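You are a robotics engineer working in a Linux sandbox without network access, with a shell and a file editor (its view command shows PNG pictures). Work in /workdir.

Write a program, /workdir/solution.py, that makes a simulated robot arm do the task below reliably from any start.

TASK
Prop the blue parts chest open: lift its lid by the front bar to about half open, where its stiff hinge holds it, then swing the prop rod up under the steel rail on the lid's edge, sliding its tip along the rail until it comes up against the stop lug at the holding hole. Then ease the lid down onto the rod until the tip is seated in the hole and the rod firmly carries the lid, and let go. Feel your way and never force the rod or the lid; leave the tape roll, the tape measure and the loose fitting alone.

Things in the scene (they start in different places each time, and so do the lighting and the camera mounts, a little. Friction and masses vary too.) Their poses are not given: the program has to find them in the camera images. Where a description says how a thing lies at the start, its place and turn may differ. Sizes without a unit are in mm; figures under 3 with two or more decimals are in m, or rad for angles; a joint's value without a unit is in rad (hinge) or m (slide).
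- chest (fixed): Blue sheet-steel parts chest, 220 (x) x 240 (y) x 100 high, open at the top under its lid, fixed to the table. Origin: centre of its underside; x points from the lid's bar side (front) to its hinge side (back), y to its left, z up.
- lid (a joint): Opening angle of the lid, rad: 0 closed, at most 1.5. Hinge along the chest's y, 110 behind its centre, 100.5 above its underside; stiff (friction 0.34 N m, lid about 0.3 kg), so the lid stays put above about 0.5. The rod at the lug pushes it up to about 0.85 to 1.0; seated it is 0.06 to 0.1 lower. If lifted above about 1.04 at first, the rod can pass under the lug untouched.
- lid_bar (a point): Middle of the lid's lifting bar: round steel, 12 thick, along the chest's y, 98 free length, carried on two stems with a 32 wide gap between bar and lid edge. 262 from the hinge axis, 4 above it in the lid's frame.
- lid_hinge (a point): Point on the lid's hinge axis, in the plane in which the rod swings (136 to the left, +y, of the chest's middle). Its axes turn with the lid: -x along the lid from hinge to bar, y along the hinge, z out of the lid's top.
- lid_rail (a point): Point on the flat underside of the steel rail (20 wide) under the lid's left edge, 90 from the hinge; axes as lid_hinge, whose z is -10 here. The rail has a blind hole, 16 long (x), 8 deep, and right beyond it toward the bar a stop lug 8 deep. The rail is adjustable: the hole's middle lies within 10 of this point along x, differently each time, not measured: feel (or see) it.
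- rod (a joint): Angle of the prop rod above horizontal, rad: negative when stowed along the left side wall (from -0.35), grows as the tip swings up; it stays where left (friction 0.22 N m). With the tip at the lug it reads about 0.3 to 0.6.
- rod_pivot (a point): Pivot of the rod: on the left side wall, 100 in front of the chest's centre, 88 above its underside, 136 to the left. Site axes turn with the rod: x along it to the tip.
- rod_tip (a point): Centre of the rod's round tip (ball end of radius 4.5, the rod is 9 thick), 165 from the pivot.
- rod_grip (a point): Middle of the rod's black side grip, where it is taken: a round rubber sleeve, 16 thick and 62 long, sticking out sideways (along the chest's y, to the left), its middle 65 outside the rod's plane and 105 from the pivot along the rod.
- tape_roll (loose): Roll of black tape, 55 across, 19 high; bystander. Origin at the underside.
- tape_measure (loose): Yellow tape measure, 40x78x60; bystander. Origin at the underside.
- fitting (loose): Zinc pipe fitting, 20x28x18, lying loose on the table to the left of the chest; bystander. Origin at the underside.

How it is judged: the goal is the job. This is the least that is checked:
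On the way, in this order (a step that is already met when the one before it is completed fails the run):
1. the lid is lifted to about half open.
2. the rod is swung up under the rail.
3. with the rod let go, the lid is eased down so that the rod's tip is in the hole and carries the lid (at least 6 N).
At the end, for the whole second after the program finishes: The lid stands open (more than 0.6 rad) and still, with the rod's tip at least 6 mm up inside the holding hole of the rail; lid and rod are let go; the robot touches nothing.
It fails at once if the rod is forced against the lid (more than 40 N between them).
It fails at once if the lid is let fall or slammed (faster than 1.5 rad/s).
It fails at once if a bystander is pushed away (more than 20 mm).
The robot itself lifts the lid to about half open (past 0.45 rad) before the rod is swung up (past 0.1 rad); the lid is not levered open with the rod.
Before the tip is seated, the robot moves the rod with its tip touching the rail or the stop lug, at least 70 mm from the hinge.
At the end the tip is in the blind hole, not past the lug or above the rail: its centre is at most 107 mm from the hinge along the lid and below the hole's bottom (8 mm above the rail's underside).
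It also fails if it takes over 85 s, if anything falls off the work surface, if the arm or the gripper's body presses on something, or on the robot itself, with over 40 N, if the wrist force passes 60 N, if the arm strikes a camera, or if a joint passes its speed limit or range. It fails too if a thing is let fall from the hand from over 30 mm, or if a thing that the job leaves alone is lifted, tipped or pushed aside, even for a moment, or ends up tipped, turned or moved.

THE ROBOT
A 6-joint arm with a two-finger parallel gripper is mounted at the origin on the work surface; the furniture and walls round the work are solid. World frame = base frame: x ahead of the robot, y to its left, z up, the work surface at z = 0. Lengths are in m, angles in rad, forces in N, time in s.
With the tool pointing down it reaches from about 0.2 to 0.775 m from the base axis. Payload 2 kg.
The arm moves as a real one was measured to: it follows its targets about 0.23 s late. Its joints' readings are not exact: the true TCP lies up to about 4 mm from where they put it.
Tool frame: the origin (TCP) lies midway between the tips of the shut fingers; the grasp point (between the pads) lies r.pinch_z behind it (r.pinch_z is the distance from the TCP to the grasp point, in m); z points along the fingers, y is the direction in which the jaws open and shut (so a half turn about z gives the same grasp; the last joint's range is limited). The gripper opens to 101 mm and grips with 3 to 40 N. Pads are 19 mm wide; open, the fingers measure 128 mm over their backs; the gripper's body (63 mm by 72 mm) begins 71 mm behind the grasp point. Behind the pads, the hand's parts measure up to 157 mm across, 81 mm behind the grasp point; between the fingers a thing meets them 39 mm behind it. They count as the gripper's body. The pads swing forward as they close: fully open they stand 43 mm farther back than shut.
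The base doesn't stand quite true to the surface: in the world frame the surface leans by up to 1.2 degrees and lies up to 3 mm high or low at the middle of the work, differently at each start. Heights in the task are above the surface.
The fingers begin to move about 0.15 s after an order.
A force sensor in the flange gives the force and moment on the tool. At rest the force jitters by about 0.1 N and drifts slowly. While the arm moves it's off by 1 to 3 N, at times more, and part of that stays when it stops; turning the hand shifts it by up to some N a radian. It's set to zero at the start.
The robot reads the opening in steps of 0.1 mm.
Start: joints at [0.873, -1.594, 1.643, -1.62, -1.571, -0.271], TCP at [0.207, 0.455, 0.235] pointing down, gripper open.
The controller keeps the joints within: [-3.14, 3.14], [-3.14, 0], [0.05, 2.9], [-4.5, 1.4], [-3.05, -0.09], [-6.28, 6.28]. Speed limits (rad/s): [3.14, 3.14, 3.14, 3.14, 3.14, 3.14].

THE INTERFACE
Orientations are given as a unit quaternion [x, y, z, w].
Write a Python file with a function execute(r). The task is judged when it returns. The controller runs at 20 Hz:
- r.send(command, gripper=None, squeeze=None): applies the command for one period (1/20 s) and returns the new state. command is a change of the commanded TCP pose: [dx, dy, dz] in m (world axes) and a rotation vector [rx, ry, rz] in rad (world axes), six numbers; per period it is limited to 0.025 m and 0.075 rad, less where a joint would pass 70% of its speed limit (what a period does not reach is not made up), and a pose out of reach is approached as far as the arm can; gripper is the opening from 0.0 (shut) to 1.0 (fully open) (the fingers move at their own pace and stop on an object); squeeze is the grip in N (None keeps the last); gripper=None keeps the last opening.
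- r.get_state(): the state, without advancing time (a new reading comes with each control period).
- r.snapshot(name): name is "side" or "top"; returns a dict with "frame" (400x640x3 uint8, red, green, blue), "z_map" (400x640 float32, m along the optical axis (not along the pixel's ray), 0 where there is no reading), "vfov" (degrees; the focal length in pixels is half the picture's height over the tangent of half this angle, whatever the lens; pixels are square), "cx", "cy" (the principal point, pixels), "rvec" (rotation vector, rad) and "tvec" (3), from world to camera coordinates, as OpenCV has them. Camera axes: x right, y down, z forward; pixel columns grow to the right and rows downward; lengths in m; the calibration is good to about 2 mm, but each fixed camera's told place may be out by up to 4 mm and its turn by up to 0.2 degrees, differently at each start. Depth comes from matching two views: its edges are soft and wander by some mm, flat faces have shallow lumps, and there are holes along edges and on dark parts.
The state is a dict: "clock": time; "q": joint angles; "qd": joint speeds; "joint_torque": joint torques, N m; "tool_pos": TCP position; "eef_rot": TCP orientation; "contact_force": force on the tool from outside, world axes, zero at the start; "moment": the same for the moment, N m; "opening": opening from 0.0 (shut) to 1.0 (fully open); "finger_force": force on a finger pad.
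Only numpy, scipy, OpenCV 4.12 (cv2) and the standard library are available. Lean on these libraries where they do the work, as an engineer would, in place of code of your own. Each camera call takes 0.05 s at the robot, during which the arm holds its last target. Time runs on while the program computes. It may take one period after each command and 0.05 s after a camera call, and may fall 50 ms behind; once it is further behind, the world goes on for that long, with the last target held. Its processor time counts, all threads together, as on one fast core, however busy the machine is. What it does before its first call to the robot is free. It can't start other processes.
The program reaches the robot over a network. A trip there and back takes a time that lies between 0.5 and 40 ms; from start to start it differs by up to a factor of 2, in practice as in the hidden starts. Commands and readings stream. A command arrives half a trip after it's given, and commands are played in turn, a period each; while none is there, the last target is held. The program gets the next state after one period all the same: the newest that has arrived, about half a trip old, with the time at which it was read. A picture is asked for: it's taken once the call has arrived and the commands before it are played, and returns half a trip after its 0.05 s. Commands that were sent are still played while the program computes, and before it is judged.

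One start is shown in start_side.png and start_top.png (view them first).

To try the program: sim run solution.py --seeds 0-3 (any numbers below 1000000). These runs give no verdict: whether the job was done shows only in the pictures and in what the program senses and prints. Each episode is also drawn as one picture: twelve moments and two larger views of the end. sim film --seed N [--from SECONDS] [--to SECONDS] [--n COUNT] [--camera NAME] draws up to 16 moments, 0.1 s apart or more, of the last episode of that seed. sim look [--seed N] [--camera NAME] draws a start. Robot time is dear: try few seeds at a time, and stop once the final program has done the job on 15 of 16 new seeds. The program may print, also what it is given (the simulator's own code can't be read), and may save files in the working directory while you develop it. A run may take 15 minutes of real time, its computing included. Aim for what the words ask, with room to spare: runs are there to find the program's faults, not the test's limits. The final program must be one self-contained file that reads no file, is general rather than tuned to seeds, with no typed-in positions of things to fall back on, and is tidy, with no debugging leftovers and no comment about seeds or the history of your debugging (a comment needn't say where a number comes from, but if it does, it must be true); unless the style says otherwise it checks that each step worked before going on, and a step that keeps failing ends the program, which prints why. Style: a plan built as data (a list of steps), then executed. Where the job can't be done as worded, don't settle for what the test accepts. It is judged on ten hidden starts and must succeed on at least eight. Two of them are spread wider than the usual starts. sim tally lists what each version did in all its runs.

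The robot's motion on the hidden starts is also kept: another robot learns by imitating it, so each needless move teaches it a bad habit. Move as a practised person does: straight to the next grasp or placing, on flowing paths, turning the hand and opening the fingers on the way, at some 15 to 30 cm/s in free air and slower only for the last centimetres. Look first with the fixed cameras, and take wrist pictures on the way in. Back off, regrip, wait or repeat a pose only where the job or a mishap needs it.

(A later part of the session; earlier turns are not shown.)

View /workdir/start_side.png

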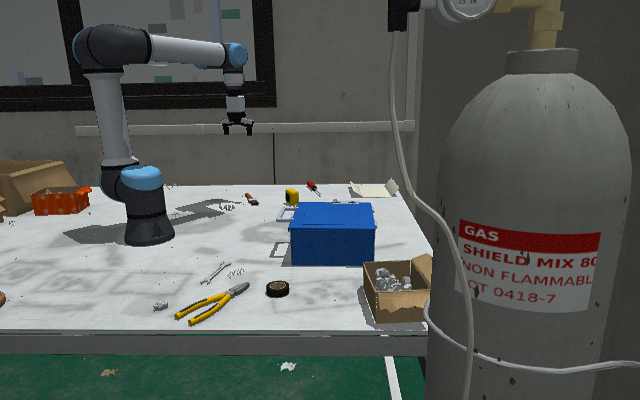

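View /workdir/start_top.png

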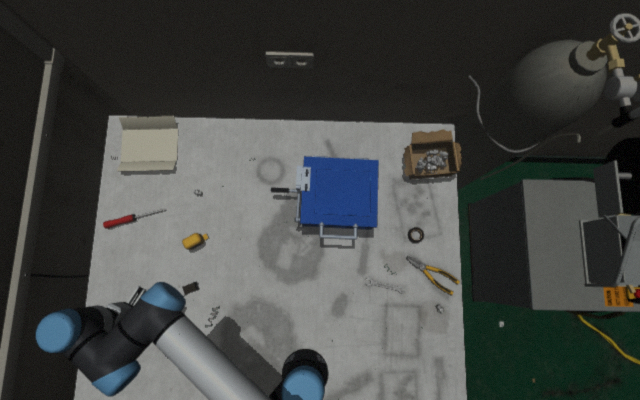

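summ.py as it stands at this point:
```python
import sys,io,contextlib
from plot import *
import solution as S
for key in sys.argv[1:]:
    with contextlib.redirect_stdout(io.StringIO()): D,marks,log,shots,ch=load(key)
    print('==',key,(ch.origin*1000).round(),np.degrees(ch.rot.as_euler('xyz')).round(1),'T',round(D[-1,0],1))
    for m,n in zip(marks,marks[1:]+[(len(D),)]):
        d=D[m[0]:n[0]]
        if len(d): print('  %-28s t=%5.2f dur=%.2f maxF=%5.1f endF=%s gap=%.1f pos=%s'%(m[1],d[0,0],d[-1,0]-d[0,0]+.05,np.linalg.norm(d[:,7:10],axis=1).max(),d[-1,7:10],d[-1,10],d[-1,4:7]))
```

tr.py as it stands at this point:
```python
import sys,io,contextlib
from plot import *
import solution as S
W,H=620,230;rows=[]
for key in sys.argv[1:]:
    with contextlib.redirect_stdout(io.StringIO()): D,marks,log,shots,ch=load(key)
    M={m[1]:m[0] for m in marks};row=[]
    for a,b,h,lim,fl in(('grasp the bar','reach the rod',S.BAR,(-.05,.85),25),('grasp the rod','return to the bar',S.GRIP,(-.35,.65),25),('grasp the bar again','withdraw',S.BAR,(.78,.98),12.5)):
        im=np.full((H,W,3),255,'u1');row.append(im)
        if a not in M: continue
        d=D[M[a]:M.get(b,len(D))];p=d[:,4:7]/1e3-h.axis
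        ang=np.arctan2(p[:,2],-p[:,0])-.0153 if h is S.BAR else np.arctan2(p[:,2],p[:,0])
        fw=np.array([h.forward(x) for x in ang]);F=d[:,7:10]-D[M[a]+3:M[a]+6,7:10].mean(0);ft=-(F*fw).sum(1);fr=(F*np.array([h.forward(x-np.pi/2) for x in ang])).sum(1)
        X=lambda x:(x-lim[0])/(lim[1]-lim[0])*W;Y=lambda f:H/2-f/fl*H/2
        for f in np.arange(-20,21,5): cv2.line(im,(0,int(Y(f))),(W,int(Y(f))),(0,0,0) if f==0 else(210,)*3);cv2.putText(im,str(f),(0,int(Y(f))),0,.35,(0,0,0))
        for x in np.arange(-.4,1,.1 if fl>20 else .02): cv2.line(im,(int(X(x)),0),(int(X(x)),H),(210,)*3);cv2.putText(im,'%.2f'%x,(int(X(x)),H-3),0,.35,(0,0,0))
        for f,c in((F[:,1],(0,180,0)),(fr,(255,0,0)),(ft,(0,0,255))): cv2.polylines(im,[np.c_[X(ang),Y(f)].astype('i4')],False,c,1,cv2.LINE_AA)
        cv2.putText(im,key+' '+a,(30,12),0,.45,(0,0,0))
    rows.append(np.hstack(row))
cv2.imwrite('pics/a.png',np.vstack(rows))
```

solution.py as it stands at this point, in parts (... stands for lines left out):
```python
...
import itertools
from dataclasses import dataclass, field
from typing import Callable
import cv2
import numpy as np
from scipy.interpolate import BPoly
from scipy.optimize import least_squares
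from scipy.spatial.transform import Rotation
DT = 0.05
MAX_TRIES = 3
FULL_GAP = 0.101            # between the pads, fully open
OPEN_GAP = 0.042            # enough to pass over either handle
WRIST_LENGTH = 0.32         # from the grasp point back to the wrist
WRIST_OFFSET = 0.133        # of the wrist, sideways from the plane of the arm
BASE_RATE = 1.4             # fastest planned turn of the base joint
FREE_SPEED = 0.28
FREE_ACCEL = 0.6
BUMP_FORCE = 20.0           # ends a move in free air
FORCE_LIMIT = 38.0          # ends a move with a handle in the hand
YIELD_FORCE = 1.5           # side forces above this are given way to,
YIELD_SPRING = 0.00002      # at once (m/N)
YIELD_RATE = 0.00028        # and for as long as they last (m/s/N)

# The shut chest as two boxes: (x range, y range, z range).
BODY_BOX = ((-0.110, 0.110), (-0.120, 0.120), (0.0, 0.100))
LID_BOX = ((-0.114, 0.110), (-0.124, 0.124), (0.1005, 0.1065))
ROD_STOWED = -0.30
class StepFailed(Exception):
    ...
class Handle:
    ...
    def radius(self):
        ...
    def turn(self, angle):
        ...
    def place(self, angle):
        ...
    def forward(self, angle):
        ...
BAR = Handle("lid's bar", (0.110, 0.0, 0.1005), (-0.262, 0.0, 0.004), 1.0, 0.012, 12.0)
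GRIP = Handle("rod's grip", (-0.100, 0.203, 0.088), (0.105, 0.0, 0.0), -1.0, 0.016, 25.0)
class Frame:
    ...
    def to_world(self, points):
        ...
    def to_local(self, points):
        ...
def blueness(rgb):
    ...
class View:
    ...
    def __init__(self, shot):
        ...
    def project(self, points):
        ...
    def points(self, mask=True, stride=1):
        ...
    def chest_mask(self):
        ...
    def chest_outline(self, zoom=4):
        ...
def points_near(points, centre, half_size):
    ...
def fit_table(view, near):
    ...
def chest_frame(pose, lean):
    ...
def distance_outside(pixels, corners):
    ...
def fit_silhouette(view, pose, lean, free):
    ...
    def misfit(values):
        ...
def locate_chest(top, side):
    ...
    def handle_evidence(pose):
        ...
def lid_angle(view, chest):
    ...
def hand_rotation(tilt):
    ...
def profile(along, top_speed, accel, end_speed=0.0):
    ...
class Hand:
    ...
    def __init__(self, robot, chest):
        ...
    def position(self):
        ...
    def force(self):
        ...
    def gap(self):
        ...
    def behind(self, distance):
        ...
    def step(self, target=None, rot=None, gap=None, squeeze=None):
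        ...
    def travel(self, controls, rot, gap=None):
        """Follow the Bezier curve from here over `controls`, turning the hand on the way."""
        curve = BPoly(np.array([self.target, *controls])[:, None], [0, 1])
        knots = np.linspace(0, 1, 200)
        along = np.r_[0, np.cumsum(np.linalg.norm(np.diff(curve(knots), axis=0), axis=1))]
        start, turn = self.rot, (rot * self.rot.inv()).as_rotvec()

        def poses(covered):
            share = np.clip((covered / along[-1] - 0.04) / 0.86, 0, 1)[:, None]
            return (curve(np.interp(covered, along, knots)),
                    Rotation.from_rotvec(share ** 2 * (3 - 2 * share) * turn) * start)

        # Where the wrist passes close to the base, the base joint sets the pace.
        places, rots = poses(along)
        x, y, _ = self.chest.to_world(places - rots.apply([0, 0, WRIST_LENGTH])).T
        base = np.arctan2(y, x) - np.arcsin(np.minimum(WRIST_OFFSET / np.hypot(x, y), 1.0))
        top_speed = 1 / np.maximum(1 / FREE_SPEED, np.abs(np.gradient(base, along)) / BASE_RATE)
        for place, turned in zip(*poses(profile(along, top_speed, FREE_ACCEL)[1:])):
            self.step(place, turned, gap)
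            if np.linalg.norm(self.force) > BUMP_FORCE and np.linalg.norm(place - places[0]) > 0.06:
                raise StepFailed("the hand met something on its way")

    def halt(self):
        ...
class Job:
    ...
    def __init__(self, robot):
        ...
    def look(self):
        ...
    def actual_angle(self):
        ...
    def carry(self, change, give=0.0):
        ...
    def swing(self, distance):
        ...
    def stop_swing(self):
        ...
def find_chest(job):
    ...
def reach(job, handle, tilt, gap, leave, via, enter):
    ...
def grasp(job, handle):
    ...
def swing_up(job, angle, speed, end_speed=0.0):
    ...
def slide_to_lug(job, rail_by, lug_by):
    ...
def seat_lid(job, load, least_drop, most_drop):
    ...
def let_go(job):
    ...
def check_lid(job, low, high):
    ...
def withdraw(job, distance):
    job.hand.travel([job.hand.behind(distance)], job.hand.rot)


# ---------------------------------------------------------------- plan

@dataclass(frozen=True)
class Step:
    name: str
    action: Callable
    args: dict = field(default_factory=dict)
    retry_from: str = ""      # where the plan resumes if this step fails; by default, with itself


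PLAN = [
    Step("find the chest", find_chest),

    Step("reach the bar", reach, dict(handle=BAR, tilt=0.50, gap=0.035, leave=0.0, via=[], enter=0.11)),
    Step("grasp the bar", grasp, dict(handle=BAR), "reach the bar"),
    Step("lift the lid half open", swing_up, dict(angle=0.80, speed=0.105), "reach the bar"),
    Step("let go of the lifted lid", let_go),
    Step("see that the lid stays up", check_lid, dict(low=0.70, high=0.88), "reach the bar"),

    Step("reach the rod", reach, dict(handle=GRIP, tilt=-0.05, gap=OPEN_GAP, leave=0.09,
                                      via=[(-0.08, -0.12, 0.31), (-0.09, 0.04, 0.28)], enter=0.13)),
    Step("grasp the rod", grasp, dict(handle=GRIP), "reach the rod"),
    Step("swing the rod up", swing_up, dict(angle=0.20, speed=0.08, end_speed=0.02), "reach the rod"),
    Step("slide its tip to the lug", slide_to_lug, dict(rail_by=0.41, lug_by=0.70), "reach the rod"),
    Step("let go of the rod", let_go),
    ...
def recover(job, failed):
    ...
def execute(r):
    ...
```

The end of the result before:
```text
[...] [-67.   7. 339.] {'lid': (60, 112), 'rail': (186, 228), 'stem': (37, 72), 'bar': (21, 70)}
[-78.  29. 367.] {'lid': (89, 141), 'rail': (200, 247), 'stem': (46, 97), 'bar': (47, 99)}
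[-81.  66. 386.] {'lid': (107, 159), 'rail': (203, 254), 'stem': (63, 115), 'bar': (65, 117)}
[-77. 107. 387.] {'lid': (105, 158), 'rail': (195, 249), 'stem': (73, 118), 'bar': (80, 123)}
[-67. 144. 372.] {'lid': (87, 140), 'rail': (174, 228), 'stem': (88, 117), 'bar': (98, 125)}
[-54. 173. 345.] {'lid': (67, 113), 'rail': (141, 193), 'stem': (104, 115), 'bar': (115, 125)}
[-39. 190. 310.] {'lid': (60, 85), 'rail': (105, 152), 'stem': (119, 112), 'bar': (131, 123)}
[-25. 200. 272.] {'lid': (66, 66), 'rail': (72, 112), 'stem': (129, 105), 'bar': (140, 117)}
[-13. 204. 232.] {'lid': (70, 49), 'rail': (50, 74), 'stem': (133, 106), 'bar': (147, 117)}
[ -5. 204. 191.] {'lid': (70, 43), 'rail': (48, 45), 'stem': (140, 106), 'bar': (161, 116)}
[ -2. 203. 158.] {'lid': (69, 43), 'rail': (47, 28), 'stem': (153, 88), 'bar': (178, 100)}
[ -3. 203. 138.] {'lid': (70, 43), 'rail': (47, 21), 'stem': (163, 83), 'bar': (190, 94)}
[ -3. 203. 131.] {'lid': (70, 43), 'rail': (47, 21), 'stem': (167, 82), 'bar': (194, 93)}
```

```bash
cd /workdir; python3 - <<'E'
s=open('solution.py').read()
s=s.replace("tilt=0.50, gap=0.035","tilt=0.55, gap=0.035").replace("tilt=-0.05","tilt=-0.12")
s=s.replace("""        for place, turned in zip(*poses(profile(along, top_speed, FREE_ACCEL)[1:])):
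            self.step(place, turned, gap)
            if np.linalg.norm(self.force) > BUMP_FORCE and np.linalg.norm(place - places[0]) > 0.06:
""","""        most_force = np.linalg.norm(self.force) + BUMP_FORCE
        for place, turned in zip(*poses(profile(along, top_speed, FREE_ACCEL)[1:])):
            self.step(place, turned, gap)
            if np.linalg.norm(self.force) > most_force:
""").replace("BUMP_FORCE = 20.0","BUMP_FORCE = 18.0")
open('solution.py','w').write(s)
E
cat solution.py wrap.py > dev.py; sim run dev.py --seeds 103,106,111,114,118 | tee out.txt; K=$(grep ' key ' out.txt | awk '{print $2}'); python3 summ.py $K; python3 tr.py $K
```

View /workdir/pics/a.png

```text
seed 103: ran (20.95 s)
  peaks (forces smoothed over 0.04 s; joint_speed as a share of its limit): {'wrist_N': 26.4, 'joint_speed': 0.54}
  printed:
    see that the lid stays up lid 0.785 rod -0.300
    slide its tip to the lug lid 0.785 rod 0.597
    see that the rod raised the lid lid 0.912 rod 0.597
    ease the lid onto the rod lid 0.855 rod 0.597
    see that the lid stands lid 0.850 rod 0.597
    The lid is propped open at 0.85 rad.
    key 17389
seed 106: ran (21.87 s, 0.11 s of it while the program computed)
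  peaks (forces smoothed over 0.04 s; joint_speed as a share of its limit): {'wrist_N': 26.59, 'joint_speed': 0.47}
  printed:
    Step 'find the chest' failed: the blue outline does not match a shut chest.
    see that the lid stays up lid 0.843 rod -0.300
    slide its tip to the lug lid 0.843 rod 0.580
    see that the rod raised the lid lid 0.981 rod 0.580
    ease the lid onto the rod lid 0.898 rod 0.580
    see that the lid stands lid 0.911 rod 0.580
    The lid is propped open at 0.91 rad.
    key 45993
seed 111: ran (20.23 s)
  peaks (forces smoothed over 0.04 s; joint_speed as a share of its limit): {'wrist_N': 23.42, 'joint_speed': 0.5}
  printed:
    see that the lid stays up lid 0.804 rod -0.300
    slide its tip to the lug lid 0.804 rod 0.516
    see that the rod raised the lid lid 0.898 rod 0.516
    ease the lid onto the rod lid 0.825 rod 0.516
    see that the lid stands lid 0.832 rod 0.516
    The lid is propped open at 0.83 rad.
    key 15063
seed 114: ran (21.12 s, 0.05 s of it while the program computed)
  peaks (forces smoothed over 0.04 s; joint_speed as a share of its limit): {'wrist_N': 26.46, 'joint_speed': 0.51}
  printed:
    see that the lid stays up lid 0.785 rod -0.300
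    slide its tip to the lug lid 0.785 rod 0.524
    see that the rod raised the lid lid 0.912 rod 0.524
    ease the lid onto the rod lid 0.852 rod 0.524
    see that the lid stands lid 0.850 rod 0.524
    The lid is propped open at 0.85 rad.
    key 16762
seed 118: ran (19.83 s, 0.05 s of it while the program computed)
  peaks (forces smoothed over 0.04 s; joint_speed as a share of its limit): {'wrist_N': 20.84, 'joint_speed': 0.31}
  printed:
    see that the lid stays up lid 0.814 rod -0.300
    slide its tip to the lug lid 0.814 rod 0.540
    see that the rod raised the lid lid 0.912 rod 0.540
    ease the lid onto the rod lid 0.828 rod 0.540
    see that the lid stands lid 0.841 rod 0.540
    The lid is propped open at 0.84 rad.
    key 29101
seed 103 drawn, picture: /workdir/pics/film_13_103.png
seed 106 drawn, picture: /workdir/pics/film_13_106.png
seed 111 drawn, picture: /workdir/pics/film_13_111.png
seed 114 drawn, picture: /workdir/pics/film_13_114.png
seed 118 drawn, picture: /workdir/pics/film_13_118.png
5 run
== 17389 [ 552.0 -165.0   -1.0] [ 0.1 -0.5 14.7] T 19.5
  reach the bar                t= 0.17 dur=3.30 maxF=  4.1 endF=[-0.0  0.4  1.1] gap=35.0 pos=[-162.7    4.7  122.6]
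  grasp the bar                t= 3.48 dur=0.55 maxF= 16.0 endF=[-5.2  6.9 13.4] gap=11.3 pos=[-152.9   -0.1  106.9]
  lift the lid half open       t= 4.03 dur=2.50 maxF= 17.6 endF=[ 1.6  4.6 -4.4] gap=11.1 pos=[-70.6   1.5 289.1]
  let go of the lifted lid     t= 6.53 dur=0.25 maxF=  5.9 endF=[-0.1  0.8 -0.7] gap=21.4 pos=[-68.5   1.2 291.4]
  reach the rod                t= 6.90 dur=2.15 maxF=  3.6 endF=[0.3 1.7 0.9] gap=42.0 pos=[  2.0 202.8  78.9]
  grasp the rod                t= 9.05 dur=0.70 maxF= 10.1 endF=[ 8.3  2.5 -1.1] gap=13.9 pos=[  2.5 203.1  59.3]
  swing the rod up             t= 9.75 dur=0.90 maxF=  7.4 endF=[-7.2  1.3 -0.8] gap=13.9 pos=[  5.7 202.8  97.5]
  slide its tip to the lug     t=10.65 dur=3.35 maxF= 20.3 endF=[ 14.2  -2.0 -14.4] gap=13.9 pos=[-14.5 202.4 147.7]
  let go of the rod            t=14.00 dur=0.25 maxF= 27.9 endF=[-0.5  1.1  1.0] gap=24.2 pos=[-14.0 202.3 148.0]
  return to the bar            t=14.38 dur=1.90 maxF=  5.2 endF=[-0.8  1.4  0.2] gap=42.0 pos=[-58.8   5.7 326.2]
  grasp the bar again          t=16.27 dur=0.65 maxF= 10.4 endF=[-6.8  4.3  6.7] gap=11.3 pos=[-48.4   0.0 312.2]
  ease the lid onto the rod    t=16.93 dur=1.75 maxF= 10.7 endF=[ 5.8 -1.0  4.0] gap=11.1 pos=[-59.5  -0.0 303.7]
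  let go of the propped lid    t=18.68 dur=0.25 maxF=  7.7 endF=[-0.6  1.2  1.1] gap=21.6 pos=[-60.2   0.1 302.8]
  withdraw                     t=18.93 dur=0.65 maxF=  3.2 endF=[-1.2  0.9  2.2] gap=42.0 pos=[-86.6  -0.5 336.8]
Traceback (most recent call last):
  File "/workdir/summ.py", line 5, in <module>
    with contextlib.redirect_stdout(io.StringIO()): D,marks,log,shots,ch=load(key)
                                                                         ~~~~^^^^^
  File "/workdir/plot.py", line 7, in load
    ch=S.locate_chest(S.View(shots[0][2]),S.View(shots[1][2]))
  File "/workdir/solution.py", line 193, in locate_chest
    from_side = fit_silhouette(side, from_top, lean, free=[0, 2, 3])
  File "/workdir/solution.py", line 169, in fit_silhouette
    raise StepFailed("the blue outline does not match a shut chest")
solution.StepFailed: the blue outline does not match a shut chest
Traceback (most recent call last):
  File "/workdir/tr.py", line 6, in <module>
    with contextlib.redirect_stdout(io.StringIO()): D,marks,log,shots,ch=load(key)
                                                                         ~~~~^^^^^
  File "/workdir/plot.py", line 7, in load
    ch=S.locate_chest(S.View(shots[0][2]),S.View(shots[1][2]))
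  File "/workdir/solution.py", line 193, in locate_chest
    from_side = fit_silhouette(side, from_top, lean, free=[0, 2, 3])
  File "/workdir/solution.py", line 169, in fit_silhouette
    raise StepFailed("the blue outline does not match a shut chest")
solution.StepFailed: the blue outline does not match a shut chest
```

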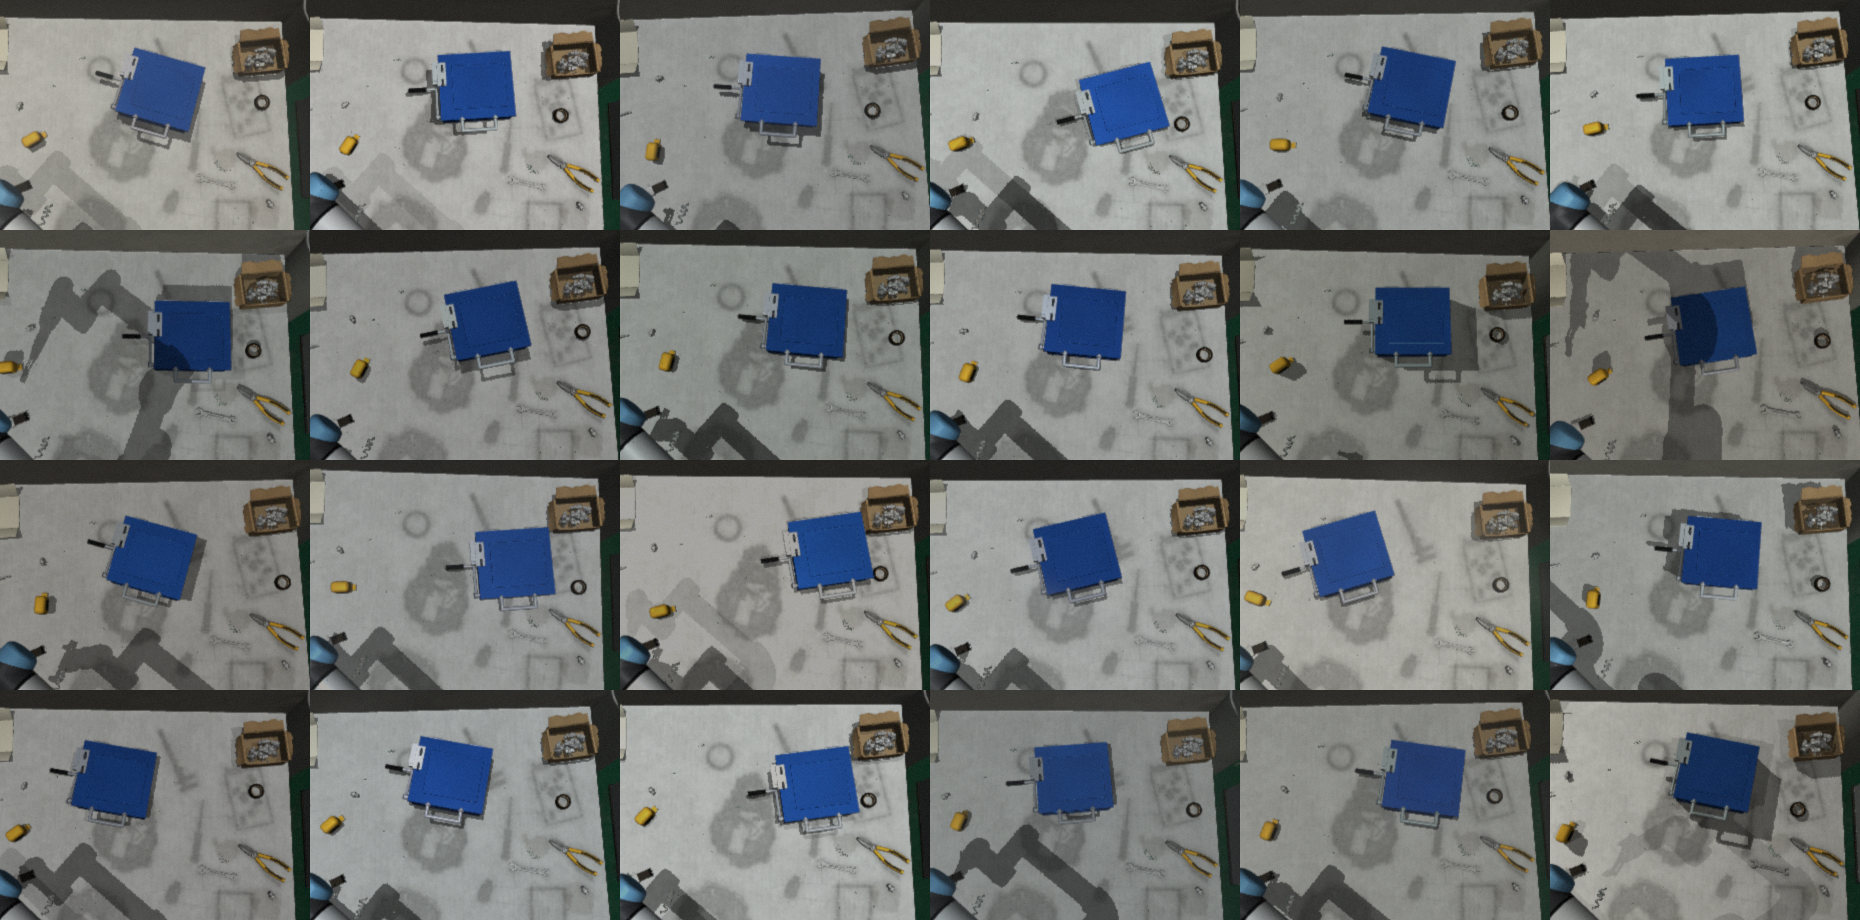

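```bash
cd /workdir; cat > ov.py <<'E'
import sys,pickle,glob
from solution import *
import solution as S
np.set_printoptions(precision=1,suppress=True,linewidth=200)
orig=S.fit_silhouette;ims=[]
def fs(view,pose,lean,free):
    try: p=orig(view,pose,lean,free)
    except StepFailed: p=np.array(pose);print('FAIL',end=' ')
    o=view.chest_outline();fr=chest_frame(p,lean);x0,y0=(view.project(fr.to_world(np.array([[0,0,.05]])))[0]-[70,50]).astype(int)
    im=cv2.resize(view.rgb[y0:y0+100,x0:x0+140,::-1].astype('u1'),None,fx=Z,fy=Z,interpolation=cv2.INTER_NEAREST)
    T=lambda p:((p-[x0,y0]+.5)*Z-.5).round().astype('i4');g=[]
    for b in(BODY_BOX,LID_BOX):
        C=view.project(fr.to_world(np.array(list(itertools.product(*b)))));cv2.polylines(im,[cv2.convexHull(T(C))],True,(0,255,0));g.append(distance_outside(o,C))
    for q in T(o): cv2.circle(im,tuple(map(int,q)),1,(0,0,255),-1)
    g=np.min(g,0);print(p[:3]*1e3,'%.2f'%((np.degrees(p[3])+180)%360-180),'med %.2f mad %.2f in %.2f'%(np.median(g),np.median(abs(g-np.median(g))),np.mean(abs(g-np.median(g))<1)),end=' | ')
    ims.append(im);return p
S.fit_silhouette=fs;Z=int(sys.argv[1]);n=int(sys.argv[2])
for key in sys.argv[3:]:
    shots=pickle.load(open(f'data/r{key}.pkl','rb'))[3];print(key,end=' ')
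    locate_chest(View(shots[0][2]),View(shots[1][2]));print()
ims+=[ims[0]*0]*(-len(ims)%n)
cv2.imwrite('pics/a.png',np.vstack([np.hstack(ims[i:i+n]) for i in range(0,len(ims),n)]))
E
python3 ov.py 6 2 45993 15063 16762
```

View /workdir/pics/a.png

```text
45993 [ 546.2 -179.9   -7.1] -0.12 med -0.37 mad 0.14 in 0.84 | FAIL [ 546.2 -179.9   -7.1] -0.12 med -1.75 mad 1.73 in 0.46 | 
15063 [574.6 -47.5  -0.7] 7.09 med -0.39 mad 0.19 in 0.83 | [574.9 -47.5   6.7] 7.24 med -0.21 mad 0.19 in 0.88 | 
16762 [ 577.7 -214.7    1.4] 8.95 med -0.51 mad 0.15 in 0.83 | [ 584.  -214.7    6.1] 8.92 med -0.41 mad 0.31 in 0.75 |
```

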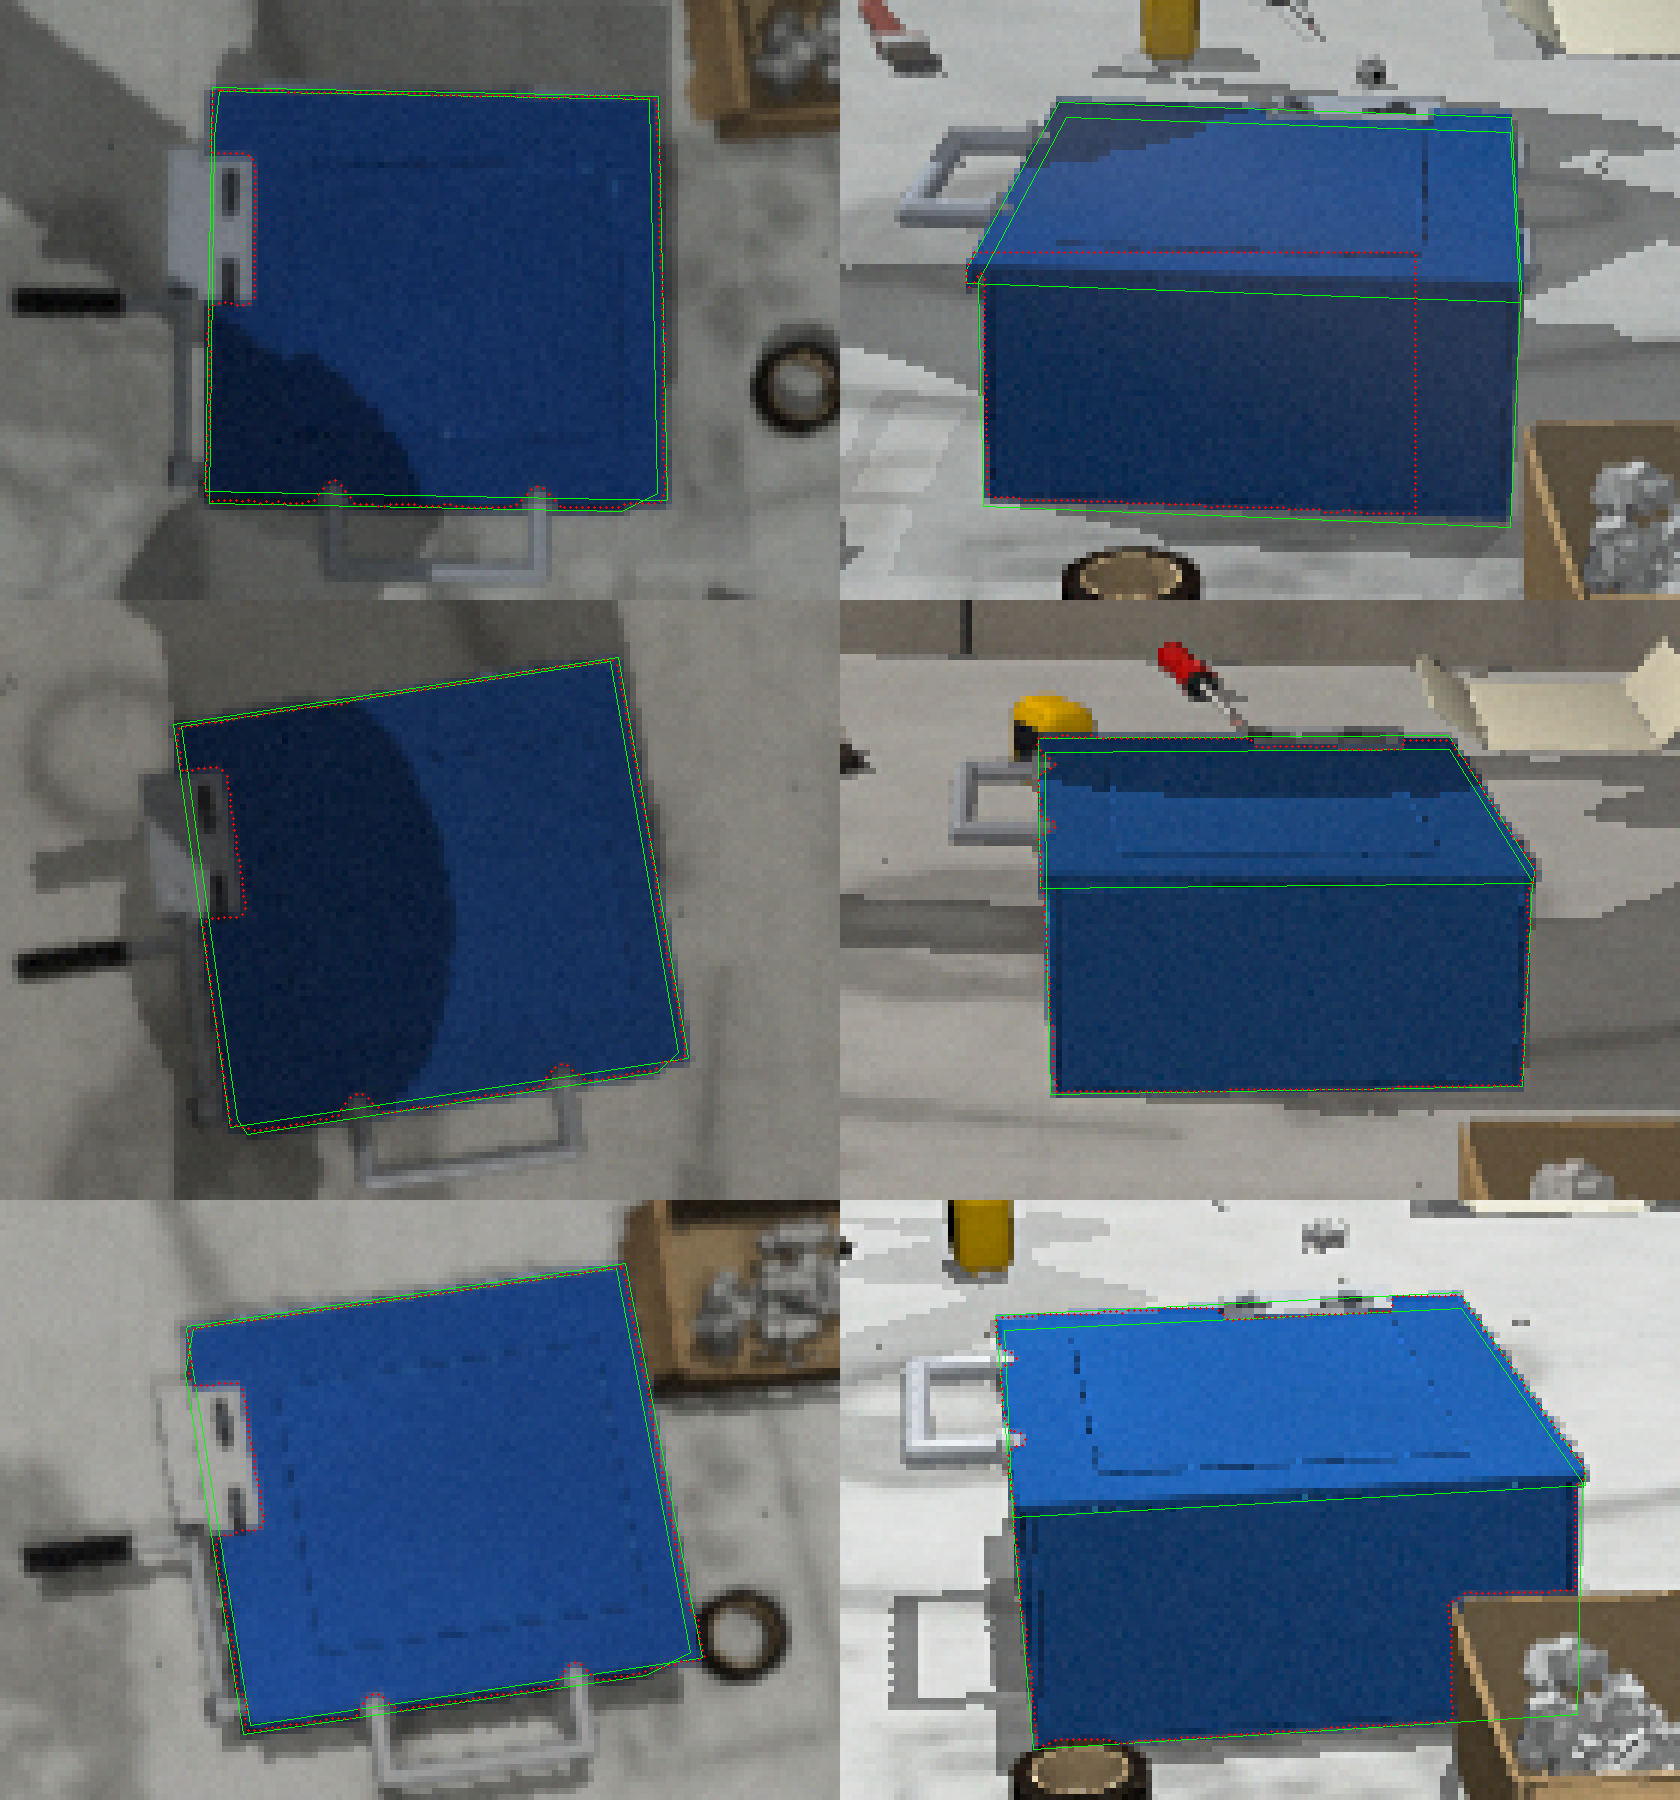

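```bash
cd /workdir; mkdir -p looks; for s in $(seq 200 259); do for c in top side; do cp $(sim look --seed $s --camera $c | awk '{print $2}') looks/${c}_$s.png; done; done; cat > hz.py <<'E'
import cv2,numpy as np,glob
from solution import blueness
R=[]
for f in sorted(glob.glob('looks/*.png')):
    a=cv2.imread(f)[...,::-1].astype('f4');c=a[110:300,230:460] ;b=blueness(c)
    m=((b>.16)&(c[...,2]>1.3*c[...,1])).astype('u1');m=cv2.morphologyEx(m,cv2.MORPH_OPEN,np.ones((3,3)))
    n,l,s,_=cv2.connectedComponentsWithStats(m);m=l==1+np.argmax(s[1:,4]);e=cv2.erode(m.astype('u1'),np.ones((5,5)))>0
    R.append((np.percentile(b[e],5),np.percentile((c[...,2]/(c[...,1]+1e-3))[e],5),np.median(c[...,2][e]),np.median(b[~m]),f,c,m))
R.sort(key=lambda r:r[0])
for r in R[:16]: print(np.round(r[:4],2),r[4])
print('bg',max(r[3] for r in R),'dark',min(r[2] for r in R))
ims=[]
for r in R[:16]:
    im=cv2.resize(r[5][...,::-1].astype('u1'),None,fx=2,fy=2);cs,_=cv2.findContours(cv2.resize(r[6].astype('u1'),None,fx=2,fy=2,interpolation=0),0,1);cv2.drawContours(im,cs,-1,(0,0,255));ims.append(im)
cv2.imwrite('pics/a.png',np.vstack([np.hstack(ims[i:i+4]) for i in range(0,16,4)]))
a=cv2.imread('looks/top_200.png');print(a[330,60],a[385,310],a[297,170])
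E
python3 hz.py
```

View /workdir/pics/a.png

```text
[ 2.30e-01  1.36e+00  1.08e+02 -1.00e-02] looks/side_240.png
[ 2.30e-01  1.38e+00  1.23e+02 -4.00e-02] looks/side_215.png
[ 2.30e-01  1.36e+00  1.14e+02 -4.00e-02] looks/side_210.png
[ 2.50e-01  1.42e+00  9.60e+01 -4.00e-02] looks/side_230.png
[  0.25   1.35 144.     0.  ] looks/side_255.png
[ 2.50e-01  1.39e+00  1.01e+02 -3.00e-02] looks/side_254.png
[ 2.60e-01  1.42e+00  1.01e+02 -3.00e-02] looks/side_216.png
[ 0.26  1.41 91.    0.  ] looks/side_249.png
[ 2.70e-01  1.41e+00  1.92e+02 -2.00e-02] looks/side_214.png
[ 2.80e-01  1.46e+00  1.21e+02 -3.00e-02] looks/side_221.png
[ 2.90e-01  1.43e+00  9.90e+01 -4.00e-02] looks/side_212.png
[ 3.00e-01  1.44e+00  8.80e+01 -4.00e-02] looks/side_219.png
[ 3.00e-01  1.44e+00  1.15e+02 -3.00e-02] looks/side_257.png
[ 3.00e-01  1.46e+00  1.13e+02 -1.00e-02] looks/side_201.png
[ 3.00e-01  1.45e+00  8.50e+01 -4.00e-02] looks/side_224.png
[ 3.1e-01  1.5e+00  8.9e+01 -3.0e-02] looks/side_209.png
bg 0.007936508 dark 65.0
[150 123  82] [148 131  85] [148 125  83]
```

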